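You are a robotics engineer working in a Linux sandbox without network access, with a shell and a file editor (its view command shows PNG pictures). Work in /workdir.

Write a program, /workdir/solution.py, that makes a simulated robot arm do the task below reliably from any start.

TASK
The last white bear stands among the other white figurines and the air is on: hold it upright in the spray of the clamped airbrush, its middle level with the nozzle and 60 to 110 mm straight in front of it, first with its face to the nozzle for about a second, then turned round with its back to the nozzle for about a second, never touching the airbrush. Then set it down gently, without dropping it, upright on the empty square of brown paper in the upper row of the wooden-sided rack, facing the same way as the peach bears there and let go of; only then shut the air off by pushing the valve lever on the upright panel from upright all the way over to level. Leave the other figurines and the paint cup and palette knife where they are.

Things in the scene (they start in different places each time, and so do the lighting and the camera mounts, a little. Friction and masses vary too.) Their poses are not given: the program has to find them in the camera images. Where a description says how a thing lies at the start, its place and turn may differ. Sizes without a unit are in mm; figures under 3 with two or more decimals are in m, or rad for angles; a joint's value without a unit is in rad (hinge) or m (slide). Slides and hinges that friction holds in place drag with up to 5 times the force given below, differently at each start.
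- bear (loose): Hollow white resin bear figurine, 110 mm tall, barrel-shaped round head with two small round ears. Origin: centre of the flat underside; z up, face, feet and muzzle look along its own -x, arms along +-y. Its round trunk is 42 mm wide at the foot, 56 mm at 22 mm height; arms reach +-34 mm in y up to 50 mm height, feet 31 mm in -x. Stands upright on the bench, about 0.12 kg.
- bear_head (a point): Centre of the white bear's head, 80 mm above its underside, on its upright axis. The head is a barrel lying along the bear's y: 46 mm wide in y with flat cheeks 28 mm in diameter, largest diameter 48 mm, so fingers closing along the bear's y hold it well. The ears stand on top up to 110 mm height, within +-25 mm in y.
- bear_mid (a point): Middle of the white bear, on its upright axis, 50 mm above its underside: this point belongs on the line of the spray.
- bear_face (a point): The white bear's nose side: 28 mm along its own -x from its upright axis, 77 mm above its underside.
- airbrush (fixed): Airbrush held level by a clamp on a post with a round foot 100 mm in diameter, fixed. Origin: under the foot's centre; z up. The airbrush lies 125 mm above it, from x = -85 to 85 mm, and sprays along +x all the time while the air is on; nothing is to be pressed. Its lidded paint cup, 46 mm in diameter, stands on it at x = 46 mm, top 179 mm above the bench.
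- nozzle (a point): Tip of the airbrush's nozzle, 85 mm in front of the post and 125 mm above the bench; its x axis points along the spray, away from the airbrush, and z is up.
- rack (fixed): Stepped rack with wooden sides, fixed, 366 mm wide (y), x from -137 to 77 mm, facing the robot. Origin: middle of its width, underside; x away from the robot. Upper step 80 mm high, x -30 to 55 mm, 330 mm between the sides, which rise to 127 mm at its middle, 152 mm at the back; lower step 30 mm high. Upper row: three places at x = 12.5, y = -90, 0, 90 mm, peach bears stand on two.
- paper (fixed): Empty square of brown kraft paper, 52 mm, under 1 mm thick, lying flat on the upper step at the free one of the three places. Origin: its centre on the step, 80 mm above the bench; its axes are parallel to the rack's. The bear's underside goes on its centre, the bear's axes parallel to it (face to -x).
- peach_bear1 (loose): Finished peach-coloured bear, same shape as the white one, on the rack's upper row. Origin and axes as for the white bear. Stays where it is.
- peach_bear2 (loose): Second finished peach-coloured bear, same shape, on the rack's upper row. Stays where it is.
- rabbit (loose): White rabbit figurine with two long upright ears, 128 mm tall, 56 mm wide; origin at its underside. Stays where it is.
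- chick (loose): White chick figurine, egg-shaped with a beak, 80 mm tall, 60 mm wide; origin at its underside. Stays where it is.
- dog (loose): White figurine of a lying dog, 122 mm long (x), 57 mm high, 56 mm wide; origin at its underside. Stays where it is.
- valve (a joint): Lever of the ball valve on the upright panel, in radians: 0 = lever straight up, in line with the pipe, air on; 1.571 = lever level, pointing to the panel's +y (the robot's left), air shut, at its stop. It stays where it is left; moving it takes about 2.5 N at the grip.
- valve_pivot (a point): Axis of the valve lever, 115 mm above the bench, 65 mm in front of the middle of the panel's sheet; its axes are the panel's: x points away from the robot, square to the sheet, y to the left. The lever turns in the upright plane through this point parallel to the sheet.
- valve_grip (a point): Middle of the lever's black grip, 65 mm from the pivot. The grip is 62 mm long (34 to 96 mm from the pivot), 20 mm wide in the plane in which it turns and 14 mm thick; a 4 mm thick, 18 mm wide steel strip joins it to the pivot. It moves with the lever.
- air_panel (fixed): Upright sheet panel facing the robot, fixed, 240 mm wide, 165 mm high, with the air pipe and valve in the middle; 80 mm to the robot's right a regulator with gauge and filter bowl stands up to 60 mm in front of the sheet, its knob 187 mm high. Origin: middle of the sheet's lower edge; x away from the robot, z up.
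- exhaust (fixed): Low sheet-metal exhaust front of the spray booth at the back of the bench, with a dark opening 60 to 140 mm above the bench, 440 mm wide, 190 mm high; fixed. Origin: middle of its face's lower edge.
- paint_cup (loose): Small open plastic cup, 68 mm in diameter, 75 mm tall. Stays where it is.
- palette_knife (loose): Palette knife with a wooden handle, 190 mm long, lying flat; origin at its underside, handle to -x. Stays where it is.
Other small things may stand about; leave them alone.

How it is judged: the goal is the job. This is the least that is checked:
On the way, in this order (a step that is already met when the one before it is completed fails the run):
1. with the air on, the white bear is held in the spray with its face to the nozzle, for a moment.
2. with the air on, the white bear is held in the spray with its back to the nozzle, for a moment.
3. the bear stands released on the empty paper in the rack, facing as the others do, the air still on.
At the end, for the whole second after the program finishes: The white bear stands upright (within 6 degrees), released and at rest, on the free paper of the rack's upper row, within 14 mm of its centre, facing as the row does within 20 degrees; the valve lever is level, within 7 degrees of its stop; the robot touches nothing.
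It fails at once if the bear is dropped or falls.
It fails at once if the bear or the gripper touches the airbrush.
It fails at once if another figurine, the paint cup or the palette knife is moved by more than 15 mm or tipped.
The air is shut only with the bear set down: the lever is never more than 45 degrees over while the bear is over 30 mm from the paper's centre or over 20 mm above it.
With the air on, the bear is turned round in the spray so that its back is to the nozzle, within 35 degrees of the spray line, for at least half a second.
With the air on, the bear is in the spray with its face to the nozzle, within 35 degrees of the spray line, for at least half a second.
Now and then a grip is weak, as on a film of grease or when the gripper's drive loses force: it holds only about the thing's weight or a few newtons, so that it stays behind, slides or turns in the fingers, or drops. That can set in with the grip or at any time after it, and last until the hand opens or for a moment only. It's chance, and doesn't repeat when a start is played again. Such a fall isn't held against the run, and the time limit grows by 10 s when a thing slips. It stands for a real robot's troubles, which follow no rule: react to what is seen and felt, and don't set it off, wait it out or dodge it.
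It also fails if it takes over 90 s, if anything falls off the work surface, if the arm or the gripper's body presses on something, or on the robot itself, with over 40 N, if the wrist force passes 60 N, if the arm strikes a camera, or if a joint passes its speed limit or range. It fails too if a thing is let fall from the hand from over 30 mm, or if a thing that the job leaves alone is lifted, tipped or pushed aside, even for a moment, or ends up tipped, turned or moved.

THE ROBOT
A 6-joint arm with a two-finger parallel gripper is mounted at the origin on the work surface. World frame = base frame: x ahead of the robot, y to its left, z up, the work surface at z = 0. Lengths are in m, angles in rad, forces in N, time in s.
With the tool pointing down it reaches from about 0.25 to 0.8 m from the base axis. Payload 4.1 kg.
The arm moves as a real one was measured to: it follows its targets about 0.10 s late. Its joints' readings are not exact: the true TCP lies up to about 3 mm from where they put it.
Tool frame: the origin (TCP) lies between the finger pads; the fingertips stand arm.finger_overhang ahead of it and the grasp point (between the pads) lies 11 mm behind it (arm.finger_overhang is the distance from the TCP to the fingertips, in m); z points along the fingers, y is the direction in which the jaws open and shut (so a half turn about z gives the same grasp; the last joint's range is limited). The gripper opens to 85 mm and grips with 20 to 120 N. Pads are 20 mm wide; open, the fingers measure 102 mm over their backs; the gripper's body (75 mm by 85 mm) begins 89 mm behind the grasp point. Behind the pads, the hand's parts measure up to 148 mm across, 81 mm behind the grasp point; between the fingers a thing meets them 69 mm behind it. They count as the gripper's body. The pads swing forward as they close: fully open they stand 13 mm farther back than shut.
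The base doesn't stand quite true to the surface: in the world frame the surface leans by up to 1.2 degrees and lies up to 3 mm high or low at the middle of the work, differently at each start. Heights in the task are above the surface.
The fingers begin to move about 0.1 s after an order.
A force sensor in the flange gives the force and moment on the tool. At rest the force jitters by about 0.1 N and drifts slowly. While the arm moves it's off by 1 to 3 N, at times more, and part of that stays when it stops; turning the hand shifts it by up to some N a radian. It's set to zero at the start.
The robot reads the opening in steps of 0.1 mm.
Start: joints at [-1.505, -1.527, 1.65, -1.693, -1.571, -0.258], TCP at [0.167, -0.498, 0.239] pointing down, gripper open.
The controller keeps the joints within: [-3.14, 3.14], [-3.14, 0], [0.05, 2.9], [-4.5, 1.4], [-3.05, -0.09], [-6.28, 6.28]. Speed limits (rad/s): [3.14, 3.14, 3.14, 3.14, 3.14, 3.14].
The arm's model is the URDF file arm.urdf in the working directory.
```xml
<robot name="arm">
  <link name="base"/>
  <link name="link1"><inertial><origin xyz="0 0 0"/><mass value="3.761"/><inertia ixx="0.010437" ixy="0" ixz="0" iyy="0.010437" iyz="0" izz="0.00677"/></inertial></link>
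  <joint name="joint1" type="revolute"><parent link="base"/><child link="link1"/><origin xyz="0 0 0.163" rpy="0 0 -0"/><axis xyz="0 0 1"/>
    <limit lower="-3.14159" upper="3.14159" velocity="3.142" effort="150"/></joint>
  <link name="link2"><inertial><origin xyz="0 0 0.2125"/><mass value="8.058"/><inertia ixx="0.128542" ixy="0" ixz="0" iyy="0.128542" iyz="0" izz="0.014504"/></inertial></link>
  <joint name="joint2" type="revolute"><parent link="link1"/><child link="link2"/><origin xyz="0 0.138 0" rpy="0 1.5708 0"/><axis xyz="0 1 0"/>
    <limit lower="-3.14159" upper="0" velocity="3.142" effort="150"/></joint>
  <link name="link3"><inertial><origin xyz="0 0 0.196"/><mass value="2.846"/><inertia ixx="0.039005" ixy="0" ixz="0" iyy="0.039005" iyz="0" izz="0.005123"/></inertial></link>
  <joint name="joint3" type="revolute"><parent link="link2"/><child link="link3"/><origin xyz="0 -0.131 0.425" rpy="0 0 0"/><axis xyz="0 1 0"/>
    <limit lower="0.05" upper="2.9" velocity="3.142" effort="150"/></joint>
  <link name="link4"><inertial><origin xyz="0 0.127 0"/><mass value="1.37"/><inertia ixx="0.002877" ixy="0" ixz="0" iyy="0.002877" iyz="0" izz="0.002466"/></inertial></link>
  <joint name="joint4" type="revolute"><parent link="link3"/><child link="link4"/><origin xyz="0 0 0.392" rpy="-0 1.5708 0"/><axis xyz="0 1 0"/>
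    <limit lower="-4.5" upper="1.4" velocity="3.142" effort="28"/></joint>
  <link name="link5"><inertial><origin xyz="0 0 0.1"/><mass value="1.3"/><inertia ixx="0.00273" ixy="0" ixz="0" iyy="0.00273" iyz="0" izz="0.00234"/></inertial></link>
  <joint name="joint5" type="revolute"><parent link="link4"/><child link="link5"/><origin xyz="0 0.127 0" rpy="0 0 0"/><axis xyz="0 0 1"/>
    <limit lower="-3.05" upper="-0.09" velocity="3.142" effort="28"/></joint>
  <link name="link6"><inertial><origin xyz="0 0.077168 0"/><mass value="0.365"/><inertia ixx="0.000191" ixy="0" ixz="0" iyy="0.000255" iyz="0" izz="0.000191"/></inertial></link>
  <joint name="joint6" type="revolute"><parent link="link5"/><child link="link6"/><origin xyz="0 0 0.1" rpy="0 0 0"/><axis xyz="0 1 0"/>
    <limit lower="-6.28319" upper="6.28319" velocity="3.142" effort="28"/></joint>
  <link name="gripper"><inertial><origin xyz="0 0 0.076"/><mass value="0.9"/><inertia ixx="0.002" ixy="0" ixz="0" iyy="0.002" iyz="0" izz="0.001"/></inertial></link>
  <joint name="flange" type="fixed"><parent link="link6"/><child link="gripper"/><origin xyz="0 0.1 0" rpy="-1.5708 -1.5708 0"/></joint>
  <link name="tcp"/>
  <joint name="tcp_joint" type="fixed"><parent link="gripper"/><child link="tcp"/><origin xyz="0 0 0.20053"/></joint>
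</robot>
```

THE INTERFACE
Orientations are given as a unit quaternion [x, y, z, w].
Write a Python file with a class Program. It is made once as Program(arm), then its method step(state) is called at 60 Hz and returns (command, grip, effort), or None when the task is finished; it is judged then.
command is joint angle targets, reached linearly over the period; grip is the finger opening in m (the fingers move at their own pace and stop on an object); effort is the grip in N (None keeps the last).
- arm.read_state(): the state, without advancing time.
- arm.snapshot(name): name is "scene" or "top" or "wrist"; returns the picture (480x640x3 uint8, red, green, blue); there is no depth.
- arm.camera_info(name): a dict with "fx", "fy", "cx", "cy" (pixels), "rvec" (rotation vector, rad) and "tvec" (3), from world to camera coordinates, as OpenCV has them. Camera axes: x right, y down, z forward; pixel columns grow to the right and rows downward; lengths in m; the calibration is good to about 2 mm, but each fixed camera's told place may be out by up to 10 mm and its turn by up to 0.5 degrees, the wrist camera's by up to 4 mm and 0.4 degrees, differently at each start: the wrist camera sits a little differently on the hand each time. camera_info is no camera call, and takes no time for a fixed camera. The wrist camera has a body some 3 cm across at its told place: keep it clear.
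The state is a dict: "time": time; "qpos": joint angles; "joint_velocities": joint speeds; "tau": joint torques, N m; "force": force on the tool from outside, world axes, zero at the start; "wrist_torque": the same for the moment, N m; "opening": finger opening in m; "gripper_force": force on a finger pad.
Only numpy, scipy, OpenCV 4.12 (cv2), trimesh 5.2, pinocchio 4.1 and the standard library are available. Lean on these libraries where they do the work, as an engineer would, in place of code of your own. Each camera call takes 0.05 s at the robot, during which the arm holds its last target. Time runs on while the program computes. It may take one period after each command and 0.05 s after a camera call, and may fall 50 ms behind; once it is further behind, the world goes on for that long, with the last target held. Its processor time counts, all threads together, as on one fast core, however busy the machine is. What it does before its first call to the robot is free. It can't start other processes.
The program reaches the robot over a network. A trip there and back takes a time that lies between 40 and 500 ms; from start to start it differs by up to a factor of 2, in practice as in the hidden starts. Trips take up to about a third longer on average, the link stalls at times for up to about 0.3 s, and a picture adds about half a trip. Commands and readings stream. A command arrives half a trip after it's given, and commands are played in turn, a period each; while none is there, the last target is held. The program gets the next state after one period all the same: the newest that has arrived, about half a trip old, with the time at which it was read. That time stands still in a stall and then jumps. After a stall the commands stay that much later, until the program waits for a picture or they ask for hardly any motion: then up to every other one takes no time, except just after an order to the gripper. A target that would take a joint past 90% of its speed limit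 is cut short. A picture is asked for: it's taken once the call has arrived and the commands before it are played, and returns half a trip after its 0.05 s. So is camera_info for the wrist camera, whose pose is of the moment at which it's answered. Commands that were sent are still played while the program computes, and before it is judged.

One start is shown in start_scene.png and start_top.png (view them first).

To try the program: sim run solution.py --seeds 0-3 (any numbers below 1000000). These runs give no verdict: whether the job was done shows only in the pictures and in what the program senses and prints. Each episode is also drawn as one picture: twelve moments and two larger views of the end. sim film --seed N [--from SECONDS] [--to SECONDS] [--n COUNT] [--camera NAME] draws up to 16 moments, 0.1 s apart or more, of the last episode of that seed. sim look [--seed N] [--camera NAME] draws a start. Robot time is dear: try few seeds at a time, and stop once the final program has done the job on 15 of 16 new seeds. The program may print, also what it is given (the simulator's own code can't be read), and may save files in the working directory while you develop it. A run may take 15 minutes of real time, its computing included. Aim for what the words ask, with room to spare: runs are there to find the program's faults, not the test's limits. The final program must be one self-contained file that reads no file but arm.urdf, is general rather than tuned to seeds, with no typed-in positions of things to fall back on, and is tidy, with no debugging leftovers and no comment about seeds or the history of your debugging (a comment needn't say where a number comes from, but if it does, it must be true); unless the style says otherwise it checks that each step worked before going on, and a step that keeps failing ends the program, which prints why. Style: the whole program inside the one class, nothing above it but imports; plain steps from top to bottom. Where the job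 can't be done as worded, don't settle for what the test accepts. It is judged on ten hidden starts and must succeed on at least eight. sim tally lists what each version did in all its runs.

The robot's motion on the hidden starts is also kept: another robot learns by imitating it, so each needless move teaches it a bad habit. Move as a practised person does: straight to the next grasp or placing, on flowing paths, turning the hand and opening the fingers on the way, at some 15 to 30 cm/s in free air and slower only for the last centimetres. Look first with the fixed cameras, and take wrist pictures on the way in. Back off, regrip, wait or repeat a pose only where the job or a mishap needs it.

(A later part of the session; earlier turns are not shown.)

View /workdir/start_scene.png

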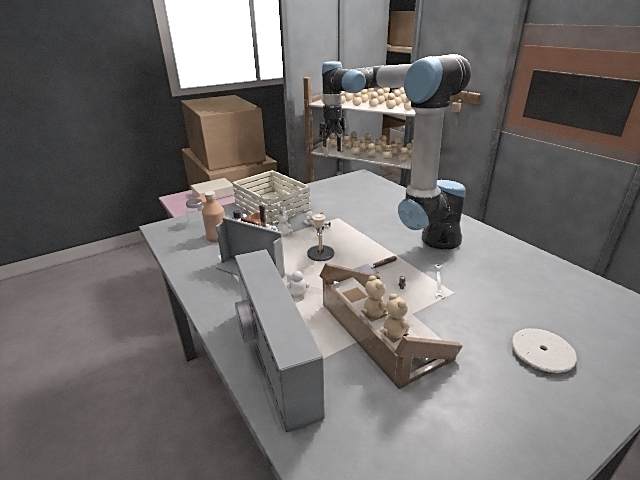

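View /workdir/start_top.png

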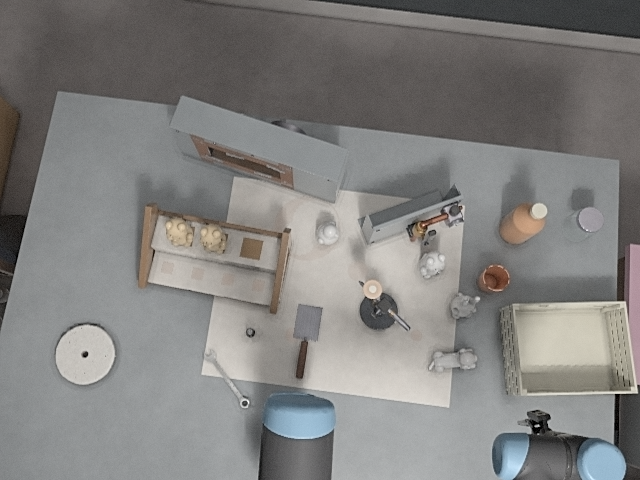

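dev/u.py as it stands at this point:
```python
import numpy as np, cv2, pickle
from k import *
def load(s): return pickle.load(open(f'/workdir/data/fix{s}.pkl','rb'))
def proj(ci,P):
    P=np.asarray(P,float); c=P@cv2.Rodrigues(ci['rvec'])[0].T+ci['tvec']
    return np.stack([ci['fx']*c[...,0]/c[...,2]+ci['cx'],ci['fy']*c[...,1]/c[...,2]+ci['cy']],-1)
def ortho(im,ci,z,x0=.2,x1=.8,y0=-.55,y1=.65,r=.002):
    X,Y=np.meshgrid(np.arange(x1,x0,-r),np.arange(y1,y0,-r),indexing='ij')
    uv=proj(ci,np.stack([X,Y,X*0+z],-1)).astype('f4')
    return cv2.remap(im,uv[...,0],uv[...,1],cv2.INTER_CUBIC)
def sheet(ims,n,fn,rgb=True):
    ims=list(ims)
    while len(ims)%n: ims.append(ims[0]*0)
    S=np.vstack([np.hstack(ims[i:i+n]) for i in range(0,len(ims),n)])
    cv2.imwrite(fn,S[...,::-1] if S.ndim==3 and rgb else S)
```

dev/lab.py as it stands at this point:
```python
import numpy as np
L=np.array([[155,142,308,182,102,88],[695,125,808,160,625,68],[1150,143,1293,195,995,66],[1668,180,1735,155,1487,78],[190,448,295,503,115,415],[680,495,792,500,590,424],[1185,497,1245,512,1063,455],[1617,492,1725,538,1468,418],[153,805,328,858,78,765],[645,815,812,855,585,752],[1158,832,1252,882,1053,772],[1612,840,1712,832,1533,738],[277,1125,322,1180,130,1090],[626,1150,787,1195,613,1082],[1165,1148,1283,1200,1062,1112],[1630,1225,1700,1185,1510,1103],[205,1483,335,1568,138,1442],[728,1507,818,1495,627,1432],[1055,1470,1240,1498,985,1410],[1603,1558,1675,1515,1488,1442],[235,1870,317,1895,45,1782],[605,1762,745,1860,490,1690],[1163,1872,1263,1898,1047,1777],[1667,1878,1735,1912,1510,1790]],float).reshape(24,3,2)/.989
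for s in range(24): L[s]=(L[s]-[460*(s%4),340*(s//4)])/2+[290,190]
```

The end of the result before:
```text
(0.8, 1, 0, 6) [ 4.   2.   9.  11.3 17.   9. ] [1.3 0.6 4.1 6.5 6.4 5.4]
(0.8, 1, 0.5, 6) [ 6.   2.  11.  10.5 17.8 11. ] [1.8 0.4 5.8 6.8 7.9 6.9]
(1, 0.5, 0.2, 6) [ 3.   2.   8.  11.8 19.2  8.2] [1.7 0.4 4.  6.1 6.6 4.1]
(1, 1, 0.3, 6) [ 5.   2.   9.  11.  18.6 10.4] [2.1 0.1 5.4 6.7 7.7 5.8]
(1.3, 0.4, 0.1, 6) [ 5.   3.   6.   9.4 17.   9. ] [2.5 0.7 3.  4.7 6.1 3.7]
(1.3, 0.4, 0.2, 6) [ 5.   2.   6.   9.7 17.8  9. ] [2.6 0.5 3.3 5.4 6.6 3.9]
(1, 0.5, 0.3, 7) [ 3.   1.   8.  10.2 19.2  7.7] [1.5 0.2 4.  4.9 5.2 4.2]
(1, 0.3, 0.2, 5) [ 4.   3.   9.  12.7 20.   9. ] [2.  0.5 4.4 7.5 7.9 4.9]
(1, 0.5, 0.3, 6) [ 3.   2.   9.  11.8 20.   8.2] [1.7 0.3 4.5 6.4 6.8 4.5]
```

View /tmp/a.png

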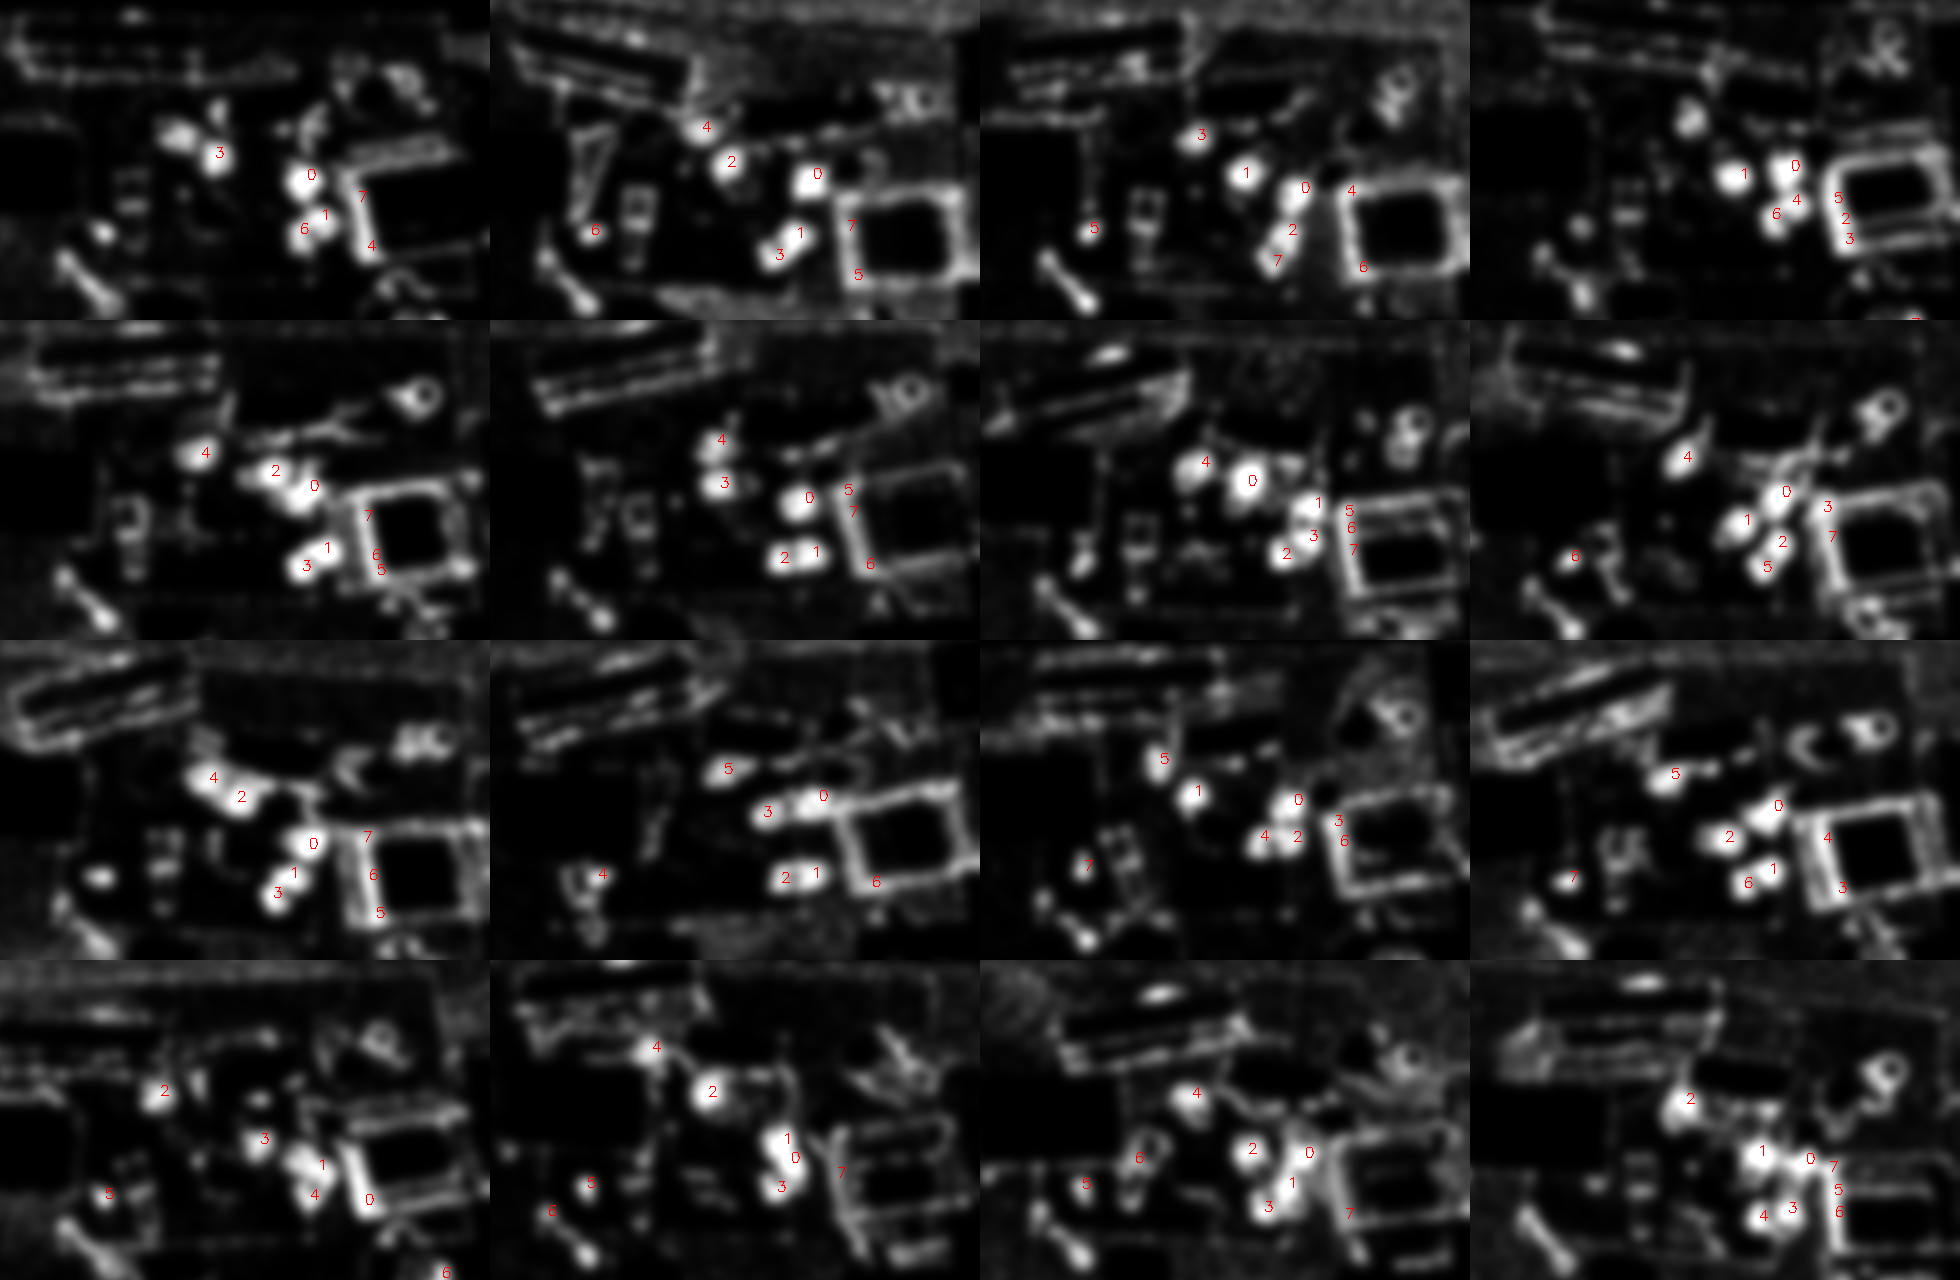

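```bash
cd /workdir; cat > solution.py <<'E'
import itertools
from types import SimpleNamespace

import cv2
import numpy as np
import pinocchio as pin
from scipy.ndimage import convolve1d
from scipy.spatial import ConvexHull


class Program:
    """Spray the white bear on both sides, stand it in the rack, then shut the air off.

    Things are found by laying the outlines of simple models over the edges in a picture: the top
    camera gives the layout, the wrist camera the exact places. A hand pose is (x, y, z, yaw, lean):
    the grasp point, the heading of the camera's side, and how far the hand leans towards that side.
    The steps are generators that yield once per control period.
    """

    PERIOD = 1 / 60
    FAST, NEAR, TOUCH = 0.28, 0.10, 0.012  # m/s: in free air, close to things, feeling for contact
    TURN_RATE = 1.9                        # rad/s
    GRASP_BACK = 0.011                     # grasp point behind the TCP
    BEAR_HEAD, BEAR_MIDDLE = 0.080, 0.050
    AROUND_HEAD = 0.066                    # opening with which the fingers pass the bear's head
    GRIP_FORCE = 40
    NOZZLE = np.array([0.085, 0, 0.125])
    PIVOT = np.array([-0.065, 0, 0.115])
    UP = np.array([0.0, 0.0, 1.0])

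    def __init__(self, arm):
        cv2.setNumThreads(1)
        self.robot = pin.buildModelFromUrdf("arm.urdf")
        self.robot_data = self.robot.createData()
        self.tcp = self.robot.getFrameId("tcp")
        self.build_models()
        self.arm = arm
        self.state = arm.read_state()
        self.target = np.array(self.state["qpos"])
        self.pose = self.measured_pose()
        self.opening = 0.085
        self.steps = self.job()

    def step(self, state):
        self.state = state
        try:
            next(self.steps)
        except StopIteration:
            return None
        except RuntimeError as reason:
            print("Stopped:", reason)
            return None
        return self.target, self.opening, self.GRIP_FORCE

    # ---------------------------------------------------------------- the job

    def job(self):
        self.calibrate_wrist_camera()
        self.survey()
        yield from self.pick_bear()
        yield from self.spray_bear()
        yield from self.rack_bear()
        yield from self.shut_valve()
        print("Done: the bear is sprayed and racked, the air is off.")

    def survey(self):
        """Find the rack, the airbrush, the panel and the white figurines in the top picture."""
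        for _ in range(3):
            top = self.view(self.arm.snapshot("top"), self.arm.camera_info("top"))
            if self.find_fixtures(top) and self.find_figurines(top):
                return
        raise RuntimeError("the top camera doesn't show the rack, the airbrush, the panel and the bear")

    def pick_bear(self):
        guess = self.things["bear"]
        yaw = self.wrap(guess.yaw)
        look = self.hand(guess.place + self.turn(yaw) @ [-0.05, 0, 0.215], yaw)
        self.opening = self.AROUND_HEAD
        yield from self.move(self.route(look, reach=0.02))
        views = yield from self.wrist_views()
        bear = self.locate(views, self.bear, guess.place, 0.03, np.radians(np.arange(0, 360, 10)))
        self.log("bear", views, guess, bear)
        if bear.score < 0.3:
            raise RuntimeError("the bear isn't where the top camera showed it")
        self.shift_layout(bear.place - guess.place)
        self.things["bear"] = bear
        grasp = self.plan_grasp(bear)
        yield from self.move([(grasp + [0, 0, 0.07, 0, 0], self.FAST * 0.7), (grasp + [0, 0, 0.02, 0, 0], 0.15), (grasp, self.NEAR)])
        yield from self.set_fingers(0)
        self.hang = np.array([0, 0, -self.BEAR_HEAD])
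        self.log("grasp", (yield from self.wrist_views()), grasp, self.state["opening"])

    def spray_bear(self):
        place = self.plan_spray()
        yaw = self.pose[3] + self.wrap(self.things["airbrush"].yaw - self.pose[3])
        yield from self.move(self.route(self.holding(place, yaw)))
        yield from self.wait(0.5)
        self.log("face", (yield from self.wrist_views()), place)
        yield from self.wait(0.3)
        yaw -= np.pi
        yield from self.move([(self.holding(place, yaw), self.NEAR)])
        yield from self.wait(0.5)
        self.log("back", (yield from self.wrist_views()), place)
        yield from self.wait(0.3)

    def rack_bear(self):
        guess = self.things["rack"]
        yaw = self.pose[3] + self.wrap(guess.yaw - self.pose[3])
        yield from self.move(self.route(self.holding(self.at(guess, self.slot + [-0.06, 0, 0.10]), yaw)))
        views = yield from self.wrist_views()
        rack = self.locate(views, self.rack, guess.place, 0.02, guess.yaw + np.radians([-2, 0, 2]))
        self.log("rack", views, guess, rack)
        self.things["rack"] = rack
        down = self.holding(self.at(rack, self.slot), yaw + self.wrap(rack.yaw - yaw))
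        yield from self.move([(down + [0, 0, 0.05, 0, 0], 0.15), (down + [0, 0, 0.008, 0, 0], self.NEAR)])
        rest = self.state["force"][2]
        touched = yield from self.move([(down - [0, 0, 0.008, 0, 0], self.TOUCH)], until=lambda: self.state["force"][2] - rest > 3)
        self.log("touch", None, touched, self.pose - down)
        yield from self.set_fingers(self.AROUND_HEAD)

    def shut_valve(self):
        guess = self.things["panel"]
        yaw = self.pose[3] + self.wrap(guess.yaw - self.pose[3])
        yield from self.move([(self.hand(self.pose[:3] + [0, 0, 0.085], self.pose[3]), 0.15)])
        self.log("placed", (yield from self.wrist_views()))
        self.opening = 0
        yield from self.move([(self.hand(self.at(guess, self.PIVOT + [-0.04, -0.03, 0.145]), yaw), self.FAST)])
        views = yield from self.wrist_views()
        panel = self.locate(views, self.panel, guess.place, 0.02, guess.yaw + np.radians([-3, 0, 3]))
        self.log("panel", views, guess, panel)
        yaw += self.wrap(panel.yaw - yaw)

        def finger(angle, gap=0.0):
            along, across = np.array([0, np.sin(angle), np.cos(angle)]), np.array([0, np.cos(angle), -np.sin(angle)])
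            corner = self.PIVOT + 0.078 * along - (0.010 + gap) * across
            return self.hand(self.at(panel, corner + [0, -0.008, self.GRASP_BACK + self.arm.finger_overhang]), yaw)

        arc = [(finger(angle), 0.08) for angle in np.radians(np.arange(0, 83, 4))]
        yield from self.move([(finger(0, 0.014) + [0, 0, 0.025, 0, 0], 0.15), (finger(0, 0.012), self.NEAR)] + arc)
        drag = self.state["force"][2]
        touched = yield from self.move([(finger(np.radians(96)), 0.02)], until=lambda: self.state["force"][2] > 18)
        self.log("stop", None, touched, drag, self.pose - finger(np.pi / 2))
        yield from self.move([(self.pose + [0, 0, 0.05, 0, 0], 0.15)])
        self.log("shut", (yield from self.wrist_views()), panel)

    def log(self, *args):
        pass

    # ---------------------------------------------------------------- planning

    def obstacles(self, *without):
        """Points on everything that stands up from the bench."""
        return np.vstack([self.at(thing, self.solids[name]) for name, thing in self.things.items()
                          if name != "bear" and name not in without])

    def plan_grasp(self, bear):
        """The most upright grip on the bear's cheeks that keeps the hand clear of its neighbours."""
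        yaw = self.pose[3] + self.wrap(bear.yaw - self.pose[3])
        head = bear.place + self.BEAR_HEAD * self.UP
        points = self.obstacles()
        points = points[np.linalg.norm(points[:, :2] - head[:2], axis=1) < 0.2]
        points = np.vstack([points - rise * self.UP for rise in (0, 0.02, 0.04)] + [[[0, 0, -1]]])
        grasps = [self.hand(head, yaw, lean) for lean in np.radians([0, -8, 8, -16, 16, -24, 24, -32])]
        rooms = [self.hand_clearance(grasp, self.AROUND_HEAD, points) for grasp in grasps]
        self.log("rooms", None, np.round(rooms, 3))
        return grasps[np.argmax(np.minimum(rooms, 0.012))]

    def hand_clearance(self, pose, opening, points):
        side = opening / 2
        boxes = np.array([  # middle x, z and half sizes, from the grasp point: fingers, knuckles, links, body, camera
            [0, -0.013, 0.011, side + 0.009, 0.032], [0, -0.054, 0.016, side + 0.020, 0.009],
            [0, -0.083, 0.020, side + 0.032, 0.021], [0, -0.190, 0.043, 0.043, 0.101],
            [0.065, -0.170, 0.020, 0.020, 0.025]])
        local = (points - pose[:3]) @ self.attitude(pose)
        outside = abs(local[:, None] - np.insert(boxes[:, :2], 1, 0, axis=1)) - boxes[:, 2:]
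        return (np.linalg.norm(np.maximum(outside, 0), axis=2) + np.minimum(outside.max(2), 0)).min()

    def plan_spray(self):
        """Where the bear's underside goes: on the spray line if there is room, else as near as can be."""
        brush = self.things["airbrush"]
        start = self.NOZZLE - self.BEAR_MIDDLE * self.UP
        points = self.obstacles("airbrush")
        points = points[np.linalg.norm(points[:, :2] - self.at(brush, start + [0.085, 0, 0])[:2], axis=1) < 0.15]
        flat = np.array(list(itertools.product(np.arange(0.064, 0.107, 0.003), np.arange(-0.03, 0.031, 0.003), [0])))
        places = self.at(brush, start + flat)
        rise = np.maximum(self.floor(places, points, 0.007) - places[:, 2], 0)
        miss = np.hypot(flat[:, 1], rise)
        snug = self.floor(places, points, 0.02) > places[:, 2]
        best = np.argmin(miss + 0.001 * snug + 0.02 * abs(flat[:, 0] - 0.085))
        self.log("spray", None, flat[best], rise[best], snug[best])
        if miss[best] > 0.005:
            print(f"The spray line is obstructed: the bear is held {miss[best] * 1000:.0f} mm off it.")
        return places[best] + rise[best] * self.UP

    def floor(self, places, points, margin):
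        """How high the held bear's underside must be at each place to clear the points, at any yaw."""
        radii = [0.021, 0.032, 0.036, 0.0365, 0.046, 0.060, 0.085, 0.086]
        heights = [0, 0.004, 0.012, 0.120, 0.130, 0.140, 0.220, 1.0]
        distance = np.linalg.norm(places[:, None, :2] - points[:, :2], axis=2)
        return (points[:, 2] + margin - np.interp(distance - margin, radii, heights)).max(1, initial=0)

    def route(self, goal, reach=BEAR_HEAD):
        """The shortest way over the obstacles to a hand pose, for a load that hangs `reach` below."""
        share = np.linspace(0, 1, 41)
        line = self.pose + share[:, None] * (goal - self.pose)
        lowest = self.floor(line, self.obstacles(), 0.022) + reach
        corners = np.vstack([[[0, self.pose[2]], [1, goal[2]], [0.5, -1]], np.column_stack([share, np.maximum(lowest, line[:, 2])])])
        hull = ConvexHull(corners).vertices
        hull = np.roll(hull, -list(hull).index(2))[:0:-1]
        poses = [self.pose + s * (goal - self.pose) for s in corners[hull, 0]]
        for pose, height in zip(poses, corners[hull, 1]):
            pose[2] = height
        return [(pose, self.FAST) for pose in poses + [goal]]

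    def holding(self, place, yaw):
        """The hand pose that puts the held bear's underside at a place."""
        return self.hand(place - self.turn(yaw) @ self.hang, yaw, self.pose[4])

    # ---------------------------------------------------------------- motion

    def move(self, path, until=None):
        """Flow through (pose, speed) waypoints; if `until` comes true, stay there and return True."""
        poses = np.array([self.pose] + [pose for pose, _ in path])
        legs = np.diff(poses, axis=0)
        spans = np.maximum.reduce([np.linalg.norm(legs[:, :3], axis=1) / [speed for _, speed in path],
                                   abs(legs[:, 3]) / self.TURN_RATE, 3 * abs(legs[:, 4]) / self.TURN_RATE])
        times = np.append(0, np.cumsum(spans + 1e-6))
        window = np.hanning(27)
        ticks = np.arange(-len(window) // 2 + 2, times[-1] / self.PERIOD + len(window) // 2) * self.PERIOD
        track = np.column_stack([np.interp(ticks, times, column) for column in poses.T])
        for pose in convolve1d(track, window / window.sum(), axis=0, mode="nearest"):
            if until and until():
                self.aim(self.measured_pose())
                return True
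            self.aim(pose)
            yield
        return False

    def wait(self, seconds):
        for _ in range(round(seconds / self.PERIOD)):
            yield

    def set_fingers(self, opening):
        """Order an opening and wait until the fingers are there or have stopped on something."""
        self.opening = opening
        yield from self.wait(0.7)

    def aim(self, pose):
        """Set the joint targets for a hand pose."""
        attitude = self.attitude(pose)
        goal = pin.SE3(attitude, pose[:3] + self.GRASP_BACK * attitude[:, 2])
        joints = self.target.copy()
        for _ in range(3):
            error = pin.log6(self.tool(joints).actInv(goal)).vector
            joints += np.linalg.solve(pin.computeFrameJacobian(self.robot, self.robot_data, joints, self.tcp), error)
        if abs(joints - self.target).max() > 0.1 or joints[2] < 0.1:
            raise RuntimeError("the next pose is out of the arm's reach")
        self.target, self.pose = joints, pose

    def tool(self, joints):
        pin.framesForwardKinematics(self.robot, self.robot_data, np.asarray(joints))
        return self.robot_data.oMf[self.tcp].copy()

    def measured_pose(self):
        tool = self.tool(self.state["qpos"])
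        _, jaws, fingers = tool.rotation.T
        yaw = np.arctan2(jaws[0], -jaws[1])
        yaw += 2 * np.pi * np.round((self.state["qpos"][0] - self.state["qpos"][5] - yaw) / (2 * np.pi))
        lean = np.arctan2(-fingers @ self.turn(yaw)[:, 0], -fingers[2])
        return self.hand(tool.translation - self.GRASP_BACK * fingers, yaw, lean)

    @staticmethod
    def hand(place, yaw, lean=0.0):
        return np.array([*place, yaw, lean])

    @staticmethod
    def attitude(pose):
        return pin.rpy.rpyToMatrix(np.pi, pose[4], pose[3])

    @staticmethod
    def turn(yaw):
        return pin.rpy.rpyToMatrix(0.0, 0.0, float(yaw))

    @staticmethod
    def wrap(angle):
        return (angle + np.pi) % (2 * np.pi) - np.pi

    def at(self, thing, local):
        """World position of points given in a thing's own frame."""
        return thing.place + np.asarray(local) @ self.turn(thing.yaw).T

    # ---------------------------------------------------------------- finding things

    def find_fixtures(self, top):
        """Try the paper, the airbrush's lid and the copper pipe on each small warm-coloured patch."""
        _, _, stats, middles = cv2.connectedComponentsWithStats((self.warmth(top) > 0.04).astype(np.uint8))
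        patches = [middle for middle, area in zip(middles, stats[:, cv2.CC_STAT_AREA])
                   if 60 < area < 900 and 0.2 < np.hypot(*self.point_at(top, middle, 0.1)[:2]) < 0.9]
        if not patches:
            return False

        def on_patches(model, anchor, reach, yaws):
            return self.best(self.search(top, model, self.point_at(top, patch, anchor[2]), reach, np.radians(yaws), anchor)
                             for patch in patches)

        paper = on_patches(self.paper, (0, 0, 0.08), 0.005, np.arange(-45, 45, 6))
        racks = {y: self.search(top, self.rack, paper.place, 0.005, paper.yaw + np.radians(np.arange(-6, 7)), (0.0125, y, 0))
                 for y in (-0.09, 0, 0.09)}
        free = max(racks, key=lambda y: racks[y].score)
        self.slot = np.array([0.0125, free, 0.08])
        brush = on_patches(self.airbrush + self.foot, (0.046, 0, 0.174), 0.005, np.arange(0, 360, 5))
        brush = self.search(top, self.airbrush, self.at(brush, [0.046, 0, 0]), 0.005, brush.yaw + np.radians(np.arange(-12, 13, 2)), (0.046, 0, 0))
        panel = on_patches(self.panel, (-0.033, -0.018, 0.15), 0.025, np.arange(-45, 46, 2.5))
        self.things = {"rack": self.refine(top, self.rack, racks[free]), "airbrush": self.refine(top, self.airbrush, brush),
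                       "panel": self.refine(top, self.panel, panel)}
        self.solids["rack"] = np.vstack([self.solids["empty rack"]] + [self.solids["bear"] + [0.0125, y, 0.08] for y in racks if y != free])
        return min(thing.score for thing in self.things.values()) > 0.3

    def find_figurines(self, top):
        """Share the lumpiest colourless spots out among the bear, the rabbit and the chick."""
        spots = self.lumpy_spots(top)
        models = {"bear": self.bear, "rabbit": self.rabbit, "chick": self.chick}
        fits = [[self.search(top, model, spot, 0.028, np.radians(np.arange(0, 360, 45 if name == "chick" else 15))) for spot in spots]
                for name, model in models.items()]
        choices = [choice for choice in itertools.product(*fits)
                   if all(np.hypot(*(a.place - b.place)[:2]) > 0.05 for a, b in itertools.combinations(choice, 2))]
        if not choices:
            return False
        choice = max(choices, key=lambda choice: sum(fit.score for fit in choice))
        self.things.update({name: self.refine(top, model, fit) for (name, model), fit in zip(models.items(), choice)})
        self.bear_guesses = fits[0]
        return True

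    def lumpy_spots(self, top):
        """Places in reach where a light, colourless surface curves both ways."""
        grey = self.blur(top.grey, 1.2)
        xx, yy, xy = (cv2.Sobel(np.log(grey + 10), -1, *order, scale=25) for order in ((2, 0), (0, 2), (1, 1)))
        lumpy = np.clip(abs(abs(xx + yy) / 2 - np.hypot((xx - yy) / 2, xy)) - 0.1, 0, 0.4)
        other = ((abs(self.warmth(top)) > 0.04) | (grey < 0.62 * np.median(grey[::4, ::4]))).astype(np.uint8)
        for name, model in (("rack", self.rack), ("airbrush", self.airbrush), ("panel", self.panel)):
            corners = self.pixels(top, self.at(self.things[name], model[0][0]))
            cv2.fillConvexPoly(other, cv2.convexHull(corners.astype(np.int32)), 1)
        lumpy = self.blur(lumpy * (cv2.dilate(other, None) == 0), 5.5)
        rows, columns = np.nonzero((lumpy == cv2.dilate(lumpy, np.ones((13, 13)))) & (lumpy > 0.03))
        order = np.argsort(-lumpy[rows, columns])
        spots = [self.point_at(top, pixel, 0.06) - 0.06 * self.UP for pixel in zip(columns[order], rows[order])]
        return [spot for spot in spots if 0.25 < np.hypot(*spot[:2]) < 0.8][:9]

    def shift_layout(self, error):
        """Take the top camera's sideways error, as the wrist camera measured it, out of the layout."""
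        for thing in self.things.values():
            thing.place = thing.place + error * [1, 1, 0]

    def calibrate_wrist_camera(self):
        """Note where the wrist camera sits on the hand."""
        self.lens = self.arm.camera_info("wrist")
        told = pin.SE3(cv2.Rodrigues(self.lens["rvec"])[0], np.array(self.lens["tvec"])).inverse()
        self.mount = self.tool(self.state["qpos"]).actInv(told)
        self.log("start", [self.view(self.arm.snapshot("wrist"), self.lens)], self.mount.homogeneous)

    def wrist_views(self):
        """A wrist picture from the resting hand, at a third of its size and at full size."""
        yield from self.wait(0.05)
        image = self.arm.snapshot("wrist")
        self.state = self.arm.read_state()
        camera = (self.tool(self.state["qpos"]) * self.mount).inverse()
        info = dict(self.lens, rvec=cv2.Rodrigues(camera.rotation)[0], tvec=camera.translation)
        return [self.view(image, info, shrink) for shrink in (3, 1)]

    def locate(self, views, model, place, reach, yaws):
        """Search the small view for a model, then settle its place, height and yaw in the full one."""
        small, full = views
        found = self.search(small, model, place, reach, yaws)
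        return self.refine(full, model, self.refine(small, model, found, depth=True), depth=True)

    # ---------------------------------------------------------------- matching outlines to edges

    def view(self, image, info, shrink=1):
        """A picture with its camera and its edges: strength and doubled direction, evened out for contrast."""
        image = image.astype(np.float32)
        soft = cv2.resize(image, None, fx=1 / shrink, fy=1 / shrink, interpolation=cv2.INTER_AREA)
        grey = cv2.cvtColor(soft, cv2.COLOR_RGB2GRAY)
        dx, dy = (cv2.Scharr(self.blur(soft, 0.4), -1, *order, scale=1 / 32) for order in ((1, 0), (0, 1)))
        xx, yy, xy = (cv2.cvtColor(product, cv2.COLOR_RGB2GRAY) for product in (dx * dx, dy * dy, dx * dy))
        contrast = self.blur(xx + yy, 1.3) + 3
        rotation = cv2.Rodrigues(info["rvec"])[0]
        return SimpleNamespace(image=soft, grey=grey, edges=self.blur(cv2.merge([(yy - xx) / contrast, -2 * xy / contrast]), 0.5),
                               rotation=rotation, eye=-rotation.T @ info["tvec"],
                               focal=np.array([info["fx"], info["fy"]]) / shrink,
                               centre=(np.array([info["cx"], info["cy"]]) + 0.5) / shrink - 0.5)

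    def warmth(self, view):
        red, green, blue = cv2.split(self.blur(view.image, 0.8))
        warmth = (red - blue) / (red + green + blue + 30)
        return warmth - np.median(warmth[::4, ::4])

    @staticmethod
    def blur(image, sigma):
        return cv2.GaussianBlur(image, (0, 0), sigma)

    @staticmethod
    def pixels(view, points):
        seen = (points - view.eye) @ view.rotation.T
        return seen[..., :2] / seen[..., 2:] * view.focal + view.centre

    @staticmethod
    def point_at(view, pixel, height):
        ray = np.append((pixel - view.centre) / view.focal, 1) @ view.rotation
        return view.eye + ray * (height - view.eye[2]) / ray[2]

    @staticmethod
    def best(fits):
        return max(fits, key=lambda fit: fit.score)

    def contour(self, view, model, place, rotation):
        """A model's outline: offsets from its origin, and the weights that read the edges along it."""
        if isinstance(model, list):
            points, tangents = (np.vstack(part) for part in zip(*model))
        else:
            towards = (view.eye - place) @ rotation
            points, tangents = self.silhouette(model, towards / np.linalg.norm(towards))
        points = points @ rotation.T
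        run = (self.pixels(view, place + points + 1e-3 * tangents @ rotation.T) - self.pixels(view, place + points)) @ [1, 1j]
        weights = run * run / abs(run) / abs(run).sum()
        return points, weights.astype(np.complex64).view(np.float32).reshape(-1, 2)

    def search(self, view, model, place, reach, yaws, anchor=(0, 0, 0)):
        """The best fit at any of the yaws with the model's anchor within reach of a place."""
        span = round(reach * view.focal[0] / np.linalg.norm(place - view.eye))
        border = 2 * span + 1
        edges = cv2.copyMakeBorder(view.edges, border, border, border, border, cv2.BORDER_CONSTANT)
        windows = np.lib.stride_tricks.sliding_window_view(edges, (border, border, 2))[:, :, 0]
        fits = []
        for yaw in yaws:
            rotation = self.turn(yaw)
            origin = place - rotation @ anchor
            points, weights = self.contour(view, model, origin, rotation)
            column, row = np.clip(np.round(self.pixels(view, origin + points)).astype(int) + span + 1, 0, np.array(windows.shape[1::-1]) - 1).T
            scores = (windows[row, column].reshape(len(row), -1, 2) @ weights[..., None]).sum(0)
            shift = np.array(divmod(scores.argmax(), border))[::-1] - span
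            fits.append(SimpleNamespace(score=scores.max(), place=origin, yaw=yaw, shift=shift, middle=origin + points.mean(0)))
        fit = self.best(fits)
        moved = self.point_at(view, self.pixels(view, fit.middle) + fit.shift, fit.middle[2]) - fit.middle
        return SimpleNamespace(score=fit.score, place=fit.place + moved, yaw=fit.yaw)

    def refine(self, view, model, fit, depth=False):
        """Climb to the best nearby fit, in steps from one pixel down to an eighth."""
        place, yaw = fit.place, fit.yaw
        if not isinstance(model, list):
            model = [self.trace(model, (view.eye - place) @ self.turn(yaw))]
        points = model[0][0]
        middle = points.mean(0)
        size = np.linalg.norm((points - middle)[:, :2], axis=1).mean()
        ray = self.at(fit, middle) - view.eye
        pixel = np.linalg.norm(ray) / view.focal[0]
        moves = np.array(list(itertools.product((0, -1, 1), (0, -1, 1), (0, -1, 1) if depth else (0,))))
        moves = moves @ [[1, 0, 0], [0, 1, 0], 0.5 * ray / size]
        step = pixel
        for _ in range(30):
            fits = []
            for new_yaw in yaw + np.array([0, -1, 1]) * step / size:
                rotation = self.turn(new_yaw)
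                places = place + (self.turn(yaw) - rotation) @ middle + moves * step
                offsets, weights = self.contour(view, model, places[0], rotation)
                spots = self.pixels(view, places[:, None] + offsets).astype(np.float32)
                scores = cv2.remap(view.edges, spots, None, cv2.INTER_LINEAR).reshape(len(places), -1) @ weights.ravel()
                fits.append(SimpleNamespace(score=scores.max(), place=places[scores.argmax()], yaw=new_yaw))
            fit = self.best(fits)
            if fit.yaw == yaw and np.array_equal(fit.place, place):
                step /= 2
                if step < pixel / 10:
                    break
            place, yaw = fit.place, fit.yaw
        return fit

    def silhouette(self, lumps, towards):
        """The outline of a lump model from afar, remembered by direction."""
        key = (id(lumps), *np.round(towards * 20).astype(int))
        if key not in self.silhouettes:
            self.silhouettes[key] = self.trace(lumps, np.array(key[1:]) / 20)
        return self.silhouettes[key]

    @staticmethod
    def trace(lumps, eye):
        """Points and tangents on the rims of a model's ellipsoids that can be seen from the eye."""
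        centres, radii = lumps[:, :3], lumps[:, 3:]
        counts = np.ceil(radii.mean(1) * 2 * np.pi / 0.0025).astype(int)
        lump = np.repeat(np.arange(len(lumps)), counts)
        angle = np.concatenate([np.arange(count) * 2 * np.pi / count for count in counts])[:, None]
        sight = ((eye - centres) / radii)[lump]
        distance = np.linalg.norm(sight, axis=1, keepdims=True)
        first = np.cross(sight, [0.6, 0.8, 0.001])
        first /= np.linalg.norm(first, axis=1, keepdims=True)
        second = np.cross(sight / distance, first)
        rim = sight / distance ** 2 + np.sqrt(1 - distance ** -2) * (first * np.cos(angle) + second * np.sin(angle))
        points = centres[lump] + radii[lump] * rim
        tangents = radii[lump] * (second * np.cos(angle) - first * np.sin(angle))
        start, ray = (points[:, None] - centres) / radii, (eye - points)[:, None] / radii
        along = np.maximum(-(start * ray).sum(2) / (ray * ray).sum(2), 0)
        seen = (((start + along[..., None] * ray) ** 2).sum(2) > 0.98).all(1) & (points[:, 2] > 0)
        return points[seen], tangents[seen] / np.linalg.norm(tangents[seen], axis=1, keepdims=True)

    # ---------------------------------------------------------------- models (mm, in each thing's own frame)

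    def build_models(self):
        """Figurines are ellipsoids (centre, radii); fixtures are the lines seen on them from above."""
        def lumps(single, paired):
            return np.vstack([single, paired, np.multiply(paired, [1, -1, 1, 1, 1, 1])]) / 1000

        def lines(spacing, *paths):
            points, tangents = [], []
            for path in paths:
                for a, b in itertools.pairwise(np.array(path, float)):
                    length = np.linalg.norm(b - a)
                    count = max(1, round(length / spacing))
                    points += [a + (b - a) * (i + 0.5) / count for i in range(count)]
                    tangents += [(b - a) / length] * count
            return [(np.array(points) / 1000, np.array(tangents))]

        def ring(x, y, z, radius):
            return [(x + radius * np.cos(a), y + radius * np.sin(a), z) for a in np.linspace(0, 2 * np.pi, 2 * round(radius) + 1)]

        def box(x0, x1, y0, y1, z):
            return [(x0, y0, z), (x1, y0, z), (x1, y1, z), (x0, y1, z), (x0, y0, z)]

        def skin(model):
            directions = np.array([d for d in itertools.product((-1, 0, 1), (-1, 0, 1), (0, 1)) if any(d)])
            directions = directions / np.linalg.norm(directions, axis=1, keepdims=True)
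            return np.vstack([lump[:3] + lump[3:] * directions for lump in model if lump[3:].max() > 0.006])

        self.bear = lumps(
            [[0, 0, 22, 28, 28, 33], [0, 0, 80, 24, 25, 24], [-20, 0, 76, 7, 10, 7], [-28, 0, 79, 2.5, 2.5, 2.5],
             [-18, 0, 26, 10, 17, 18], [28, 0, 14, 7, 7, 7]],
            [[0, 15.5, 101, 9.5, 9.5, 9.5], [-6.5, 15.5, 101, 5, 5, 5], [-22, 8.5, 87, 2.2, 2.2, 2.2],
             [-8, 25, 37, 10, 9, 13], [-16, 24, 32, 7, 7, 7], [-20, 14, 9, 11, 10, 9]])
        self.rabbit = lumps(
            [[0, 0, 26, 26, 26, 32], [0, 0, 70, 18, 18, 18], [-17, 0, 68, 5, 6, 5], [27, 0, 14, 8, 8, 8]],
            [[2, 10, 92, 6, 6, 14], [3, 14, 108, 6.5, 6.5, 14], [4, 17, 121, 6.5, 6.5, 7], [-12, 21, 36, 8, 8, 8],
             [-17, 15, 7, 13, 9, 7]])
        self.chick = lumps([[0, 0, 26, 28, 28, 28], [-2, 0, 63, 17, 17, 17], [-21, 0, 62, 7, 3, 3]], [[3, 26, 30, 10, 7, 12]])
        self.foot = lines(3, ring(0, 0, 6, 50))
        self.airbrush = lines(2, ring(46, 0, 174, 21), ring(46, 0, 179, 7.5), box(-14, 14, -14, 14, 138),
                              [(-18, 6.5, 125), (-85, 5.5, 125), (-85, -5.5, 125), (-18, -6.5, 125)])
        self.panel = lines(4, box(-5, 5, -120, 120, 169), [(-2, 20, 0), (-2, 120, 0), (-2, 120, 165)],
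                           [(5, 119, 158), (42, 119, 158)], [(5, -119, 158), (42, -119, 158)],
                           [(-23.5, 0, 156), (-23.5, -60, 156)], [(-36.5, 0, 156), (-36.5, -60, 156)],
                           box(-48, -8, -98, -62, 163), ring(-28, -80, 187, 12), box(-72, -58, -10, 10, 209))
        self.paper = lines(3, box(-26, 26, -26, 26, 80))
        self.rack = lines(6, *[[(-137, y, 37), (55, y, 150), (76, y, 118)] for y in (-183, -165, 165, 183)],
                          *[[(x, -165, z), (x, 165, z)] for x, z in ((-117, 31), (-30, 80), (55, 105), (65, 105))],
                          [(-137, 165, 37), (-137, 183, 37)], [(-137, -165, 37), (-137, -183, 37)])
        upper_step = lines(12, *[[(x, -165, 80), (x, 165, 80)] for x in (-10, 12, 35)])
        brush = lines(6, ring(46, 0, 179, 23), ring(46, 0, 150, 20), box(-85, 85, -7, 7, 132), box(-15, 15, -15, 40, 140))
        valve = lines(8, *[box(-76, -58, -11, 11, z) for z in range(111, 212, 20)], box(-60, -8, -100, -60, 165))
        self.solids = {"bear": skin(self.bear), "rabbit": skin(self.rabbit), "chick": skin(self.chick),
                       "airbrush": brush[0][0], "panel": np.vstack([self.panel[0][0], valve[0][0]]),
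                       "empty rack": np.vstack([self.rack[0][0], upper_step[0][0]])}
        self.silhouettes = {}
        for model, x, y in itertools.product((self.bear, self.rabbit, self.chick), *[np.arange(-0.55, 0.56, 0.025)] * 2):
            self.silhouette(model, np.array([x, y, np.sqrt(1 - x * x - y * y)]))
E
cat > dev/off.py <<'E'
import sys,os,time;sys.path.insert(0,'/workdir');os.chdir('/workdir')
from u import *
from solution import Program
from types import SimpleNamespace as NS
Q0=np.array([-1.505,-1.527,1.65,-1.693,-1.571,-.258])
class A:
    finger_overhang=.008
    def read_state(s): return {'qpos':Q0,'opening':.085}
p=Program(A())
def draw(v,im,model,fit,f=1,col=(255,0,0)):
    if not isinstance(model,list): model=[p.trace(model,(v.eye-fit.place)@p.turn(fit.yaw))]
    P,_=p.contour(v,model,fit.place,p.turn(fit.yaw))
    for x in (p.pixels(v,fit.place+P)+.5)*f-.5: cv2.circle(im,tuple(np.round(x*16).astype(int)),8,col,-1,cv2.LINE_AA,4)
E
cat > dev/t7.py <<'E'
from off import *
from lab import L
o=[]
p.log=lambda n,v,*a:print(n,*a,end=' ')
for s in range(24):
    t=time.process_time();v=p.view(*load(s)['top']);ok=p.find_fixtures(v);t1=time.process_time();p.find_figurines(v);t2=time.process_time()
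    T=p.things
    err=[np.linalg.norm(p.pixels(v,T[n].place+[0,0,.055])-L[s,i]) for i,n in enumerate(('bear','rabbit','chick'))]
    print(s,np.round([x.score for x in T.values()],2),np.round(err),'yaw %d'%np.degrees(p.wrap(T['bear'].yaw)),'r %.2f'%np.hypot(*p.at(T['rack'],p.slot)[:2]),'t %.2f %.2f'%(t1-t,t2-t1),end=' ')
    p.plan_grasp(T['bear']);p.plan_spray();print()
E
cd dev; OMP_NUM_THREADS=1 python3 t7.py
```

```text
0 [0.91 0.76 1.02 0.53 0.45 0.56] [  3.   4. 159.] yaw -19 r 0.68 t 1.92 0.32 rooms [0.041 0.051 0.026 0.065 0.016 0.064 0.009 0.063] spray [ 0.085 -0.     0.   ] 0.0 False 
1 [0.9  0.71 0.94 0.72 0.56 0.59] [1. 4. 2.] yaw 35 r 0.70 t 1.52 0.30 rooms [-0.009  0.005 -0.017  0.014 -0.022  0.016 -0.022  0.015] spray [ 0.085 -0.     0.   ] 0.0 False 
2 [0.98 0.77 0.95 0.52 0.6  0.65] [1. 3. 3.] yaw -12 r 0.68 t 0.51 0.30 rooms [-0.003  0.007 -0.005  0.02  -0.008  0.01  -0.017 -0.009] spray [ 0.085 -0.     0.   ] 0.0 False 
3 [0.95 0.76 0.81 0.57 0.6  0.59] [3. 1. 2.] yaw 13 r 0.70 t 0.55 0.26 rooms [ 0.028  0.028  0.01   0.028 -0.007  0.029 -0.009  0.029] spray [ 0.085 -0.     0.   ] 0.0 False 
4 [0.82 0.86 0.82 0.61 0.34 0.59] [2. 3. 3.] yaw -12 r 0.56 t 0.48 0.30 rooms [ 0.014  0.022  0.008  0.03  -0.002  0.024 -0.014  0.012] spray [ 0.07 -0.    0.  ] 0.0 True 
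5 [0.94 0.67 0.96 0.59 0.54 0.66] [2. 2. 2.] yaw -2 r 0.68 t 0.46 0.29 rooms [ 0.016  0.026  0.003  0.041 -0.012  0.047 -0.016  0.039] spray [ 0.085 -0.     0.   ] 0.0 False 
6 [0.89 0.71 0.82 0.49 0.61 0.75] [0. 3. 0.] yaw 8 r 0.57 t 0.38 0.25 rooms [ 0.015  0.014  0.009  0.014 -0.006  0.013 -0.008  0.014] spray [ 0.085 -0.     0.   ] 0.0 False 
7 [0.94 0.83 0.85 0.63 0.47 0.44] [  3.   3. 167.] yaw -4 r 0.66 t 0.53 0.21 rooms [ 0.01   0.023 -0.009  0.034 -0.028  0.036 -0.042  0.034] spray [ 0.085 -0.     0.   ] 0.0 False 
8 [0.9  0.89 0.91 0.56 0.39 0.48] [ 2. 47.  2.] yaw 29 r 0.61 t 0.46 0.34 rooms [0.026 0.033 0.019 0.034 0.006 0.029 0.001 0.025] spray [ 0.085 -0.     0.   ] 0.0 False 
9 [0.9  0.75 0.91 0.42 0.64 0.6 ] [3. 2. 2.] yaw 45 r 0.71 t 0.46 0.29 rooms [0.016 0.016 0.016 0.017 0.016 0.016 0.016 0.016] spray [ 0.085 -0.     0.   ] 0.0 False 
10 [0.86 0.72 0.99 0.62 0.49 0.57] [1. 3. 1.] yaw -9 r 0.59 t 0.50 0.31 rooms [ 0.014  0.032  0.001  0.031 -0.007  0.021 -0.018  0.018] spray [ 0.085 -0.     0.   ] 0.0 False 
11 [0.76 0.84 0.87 0.45 0.39 0.45] [  1.  48. 131.] yaw -13 r 0.68 t 0.56 0.28 rooms [0.029 0.052 0.009 0.051 0.004 0.043 0.003 0.03 ] spray [ 0.085 -0.     0.   ] 0.0 False 
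12 [0.91 0.67 0.78 0.37 0.4  0.48] [ 76.   5. 159.] yaw -31 r 0.63 t 0.70 0.37 rooms [ 0.053  0.039  0.043  0.023  0.027  0.005  0.013 -0.008] spray [ 0.085 -0.     0.   ] 0.0 False 
13 [1.09 0.77 0.92 0.51 0.49 0.69] [2. 4. 2.] yaw -3 r 0.64 t 1.53 0.34 rooms [ 0.032  0.022  0.043  0.013  0.033  0.008  0.017 -0.   ] spray [ 0.085 -0.     0.   ] 0.0 False 
14 [0.91 0.7  0.66 0.52 0.41 0.66] [3. 2. 2.] yaw 31 r 0.69 t 0.74 0.36 rooms [-0.022 -0.015 -0.027 -0.001 -0.027 -0.003 -0.024 -0.005] spray [ 0.085 -0.     0.   ] 0.0 False 
15 [0.98 0.59 0.78 0.52 0.34 0.5 ] [  1. 105. 137.] yaw -14 r 0.58 t 0.89 0.43 rooms [ 0.046  0.063  0.024  0.05   0.003  0.038 -0.018  0.025] spray [ 0.085 -0.     0.   ] 0.0 False 
16 [0.85 0.72 0.83 0.37 0.37 0.59] [2. 3. 3.] yaw 1 r 0.63 t 0.49 0.27 rooms [-0.01  -0.008 -0.014  0.    -0.013 -0.001 -0.016 -0.006] spray [ 0.085 -0.     0.   ] 0.0 False 
17 [0.97 0.79 1.03 0.52 0.72 0.62] [2. 3. 2.] yaw 0 r 0.61 t 0.54 0.31 rooms [ 0.03   0.04   0.021  0.043  0.01   0.045 -0.001  0.049] spray [0.088 0.021 0.   ] 0.016940606083217985 True The spray line is obstructed: the bear is held 27 mm off it.

18 [0.84 0.66 0.91 0.4  0.42 0.53] [2. 3. 2.] yaw -7 r 0.68 t 0.73 0.40 rooms [ 0.014 -0.001  0.027 -0.016  0.021 -0.026  0.005 -0.033] spray [ 0.085 -0.     0.   ] 0.0 False 
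19 [0.82 0.71 0.86 0.42 0.38 0.6 ] [3. 3. 0.] yaw -43 r 0.61 t 1.25 0.29 rooms [0.061 0.065 0.048 0.052 0.035 0.039 0.021 0.025] spray [ 0.085 -0.     0.   ] 0.0 False 
20 [0.79 0.74 0.89 0.34 0.39 0.54] [ 5. 42.  0.] yaw -164 r 0.64 t 0.45 0.26 rooms [ 0.022  0.029  0.016  0.013  0.013 -0.004  0.01  -0.006] spray [ 0.085 -0.     0.   ] 0.0 False 
21 [1.01 0.77 0.78 0.56 0.32 0.69] [4. 2. 4.] yaw -11 r 0.63 t 1.09 0.34 rooms [-0.018 -0.008 -0.018  0.006 -0.018  0.003 -0.018  0.001] spray [0.064 0.018 0.   ] 0.03472536192965073 True The spray line is obstructed: the bear is held 39 mm off it.

22 [0.95 0.8  0.85 0.46 0.44 0.71] [1. 3. 3.] yaw 17 r 0.62 t 0.50 0.30 rooms [0.032 0.04  0.023 0.035 0.017 0.031 0.007 0.03 ] spray [ 0.064 -0.     0.   ] 0.0 False 
23 [0.82 0.71 0.71 0.53 0.43 0.65] [2. 5. 1.] yaw -12 r 0.55 t 0.41 0.26 rooms [ 0.029  0.03   0.026  0.033  0.01   0.036 -0.     0.036] spray [ 0.085 -0.     0.   ] 0.0 False
```

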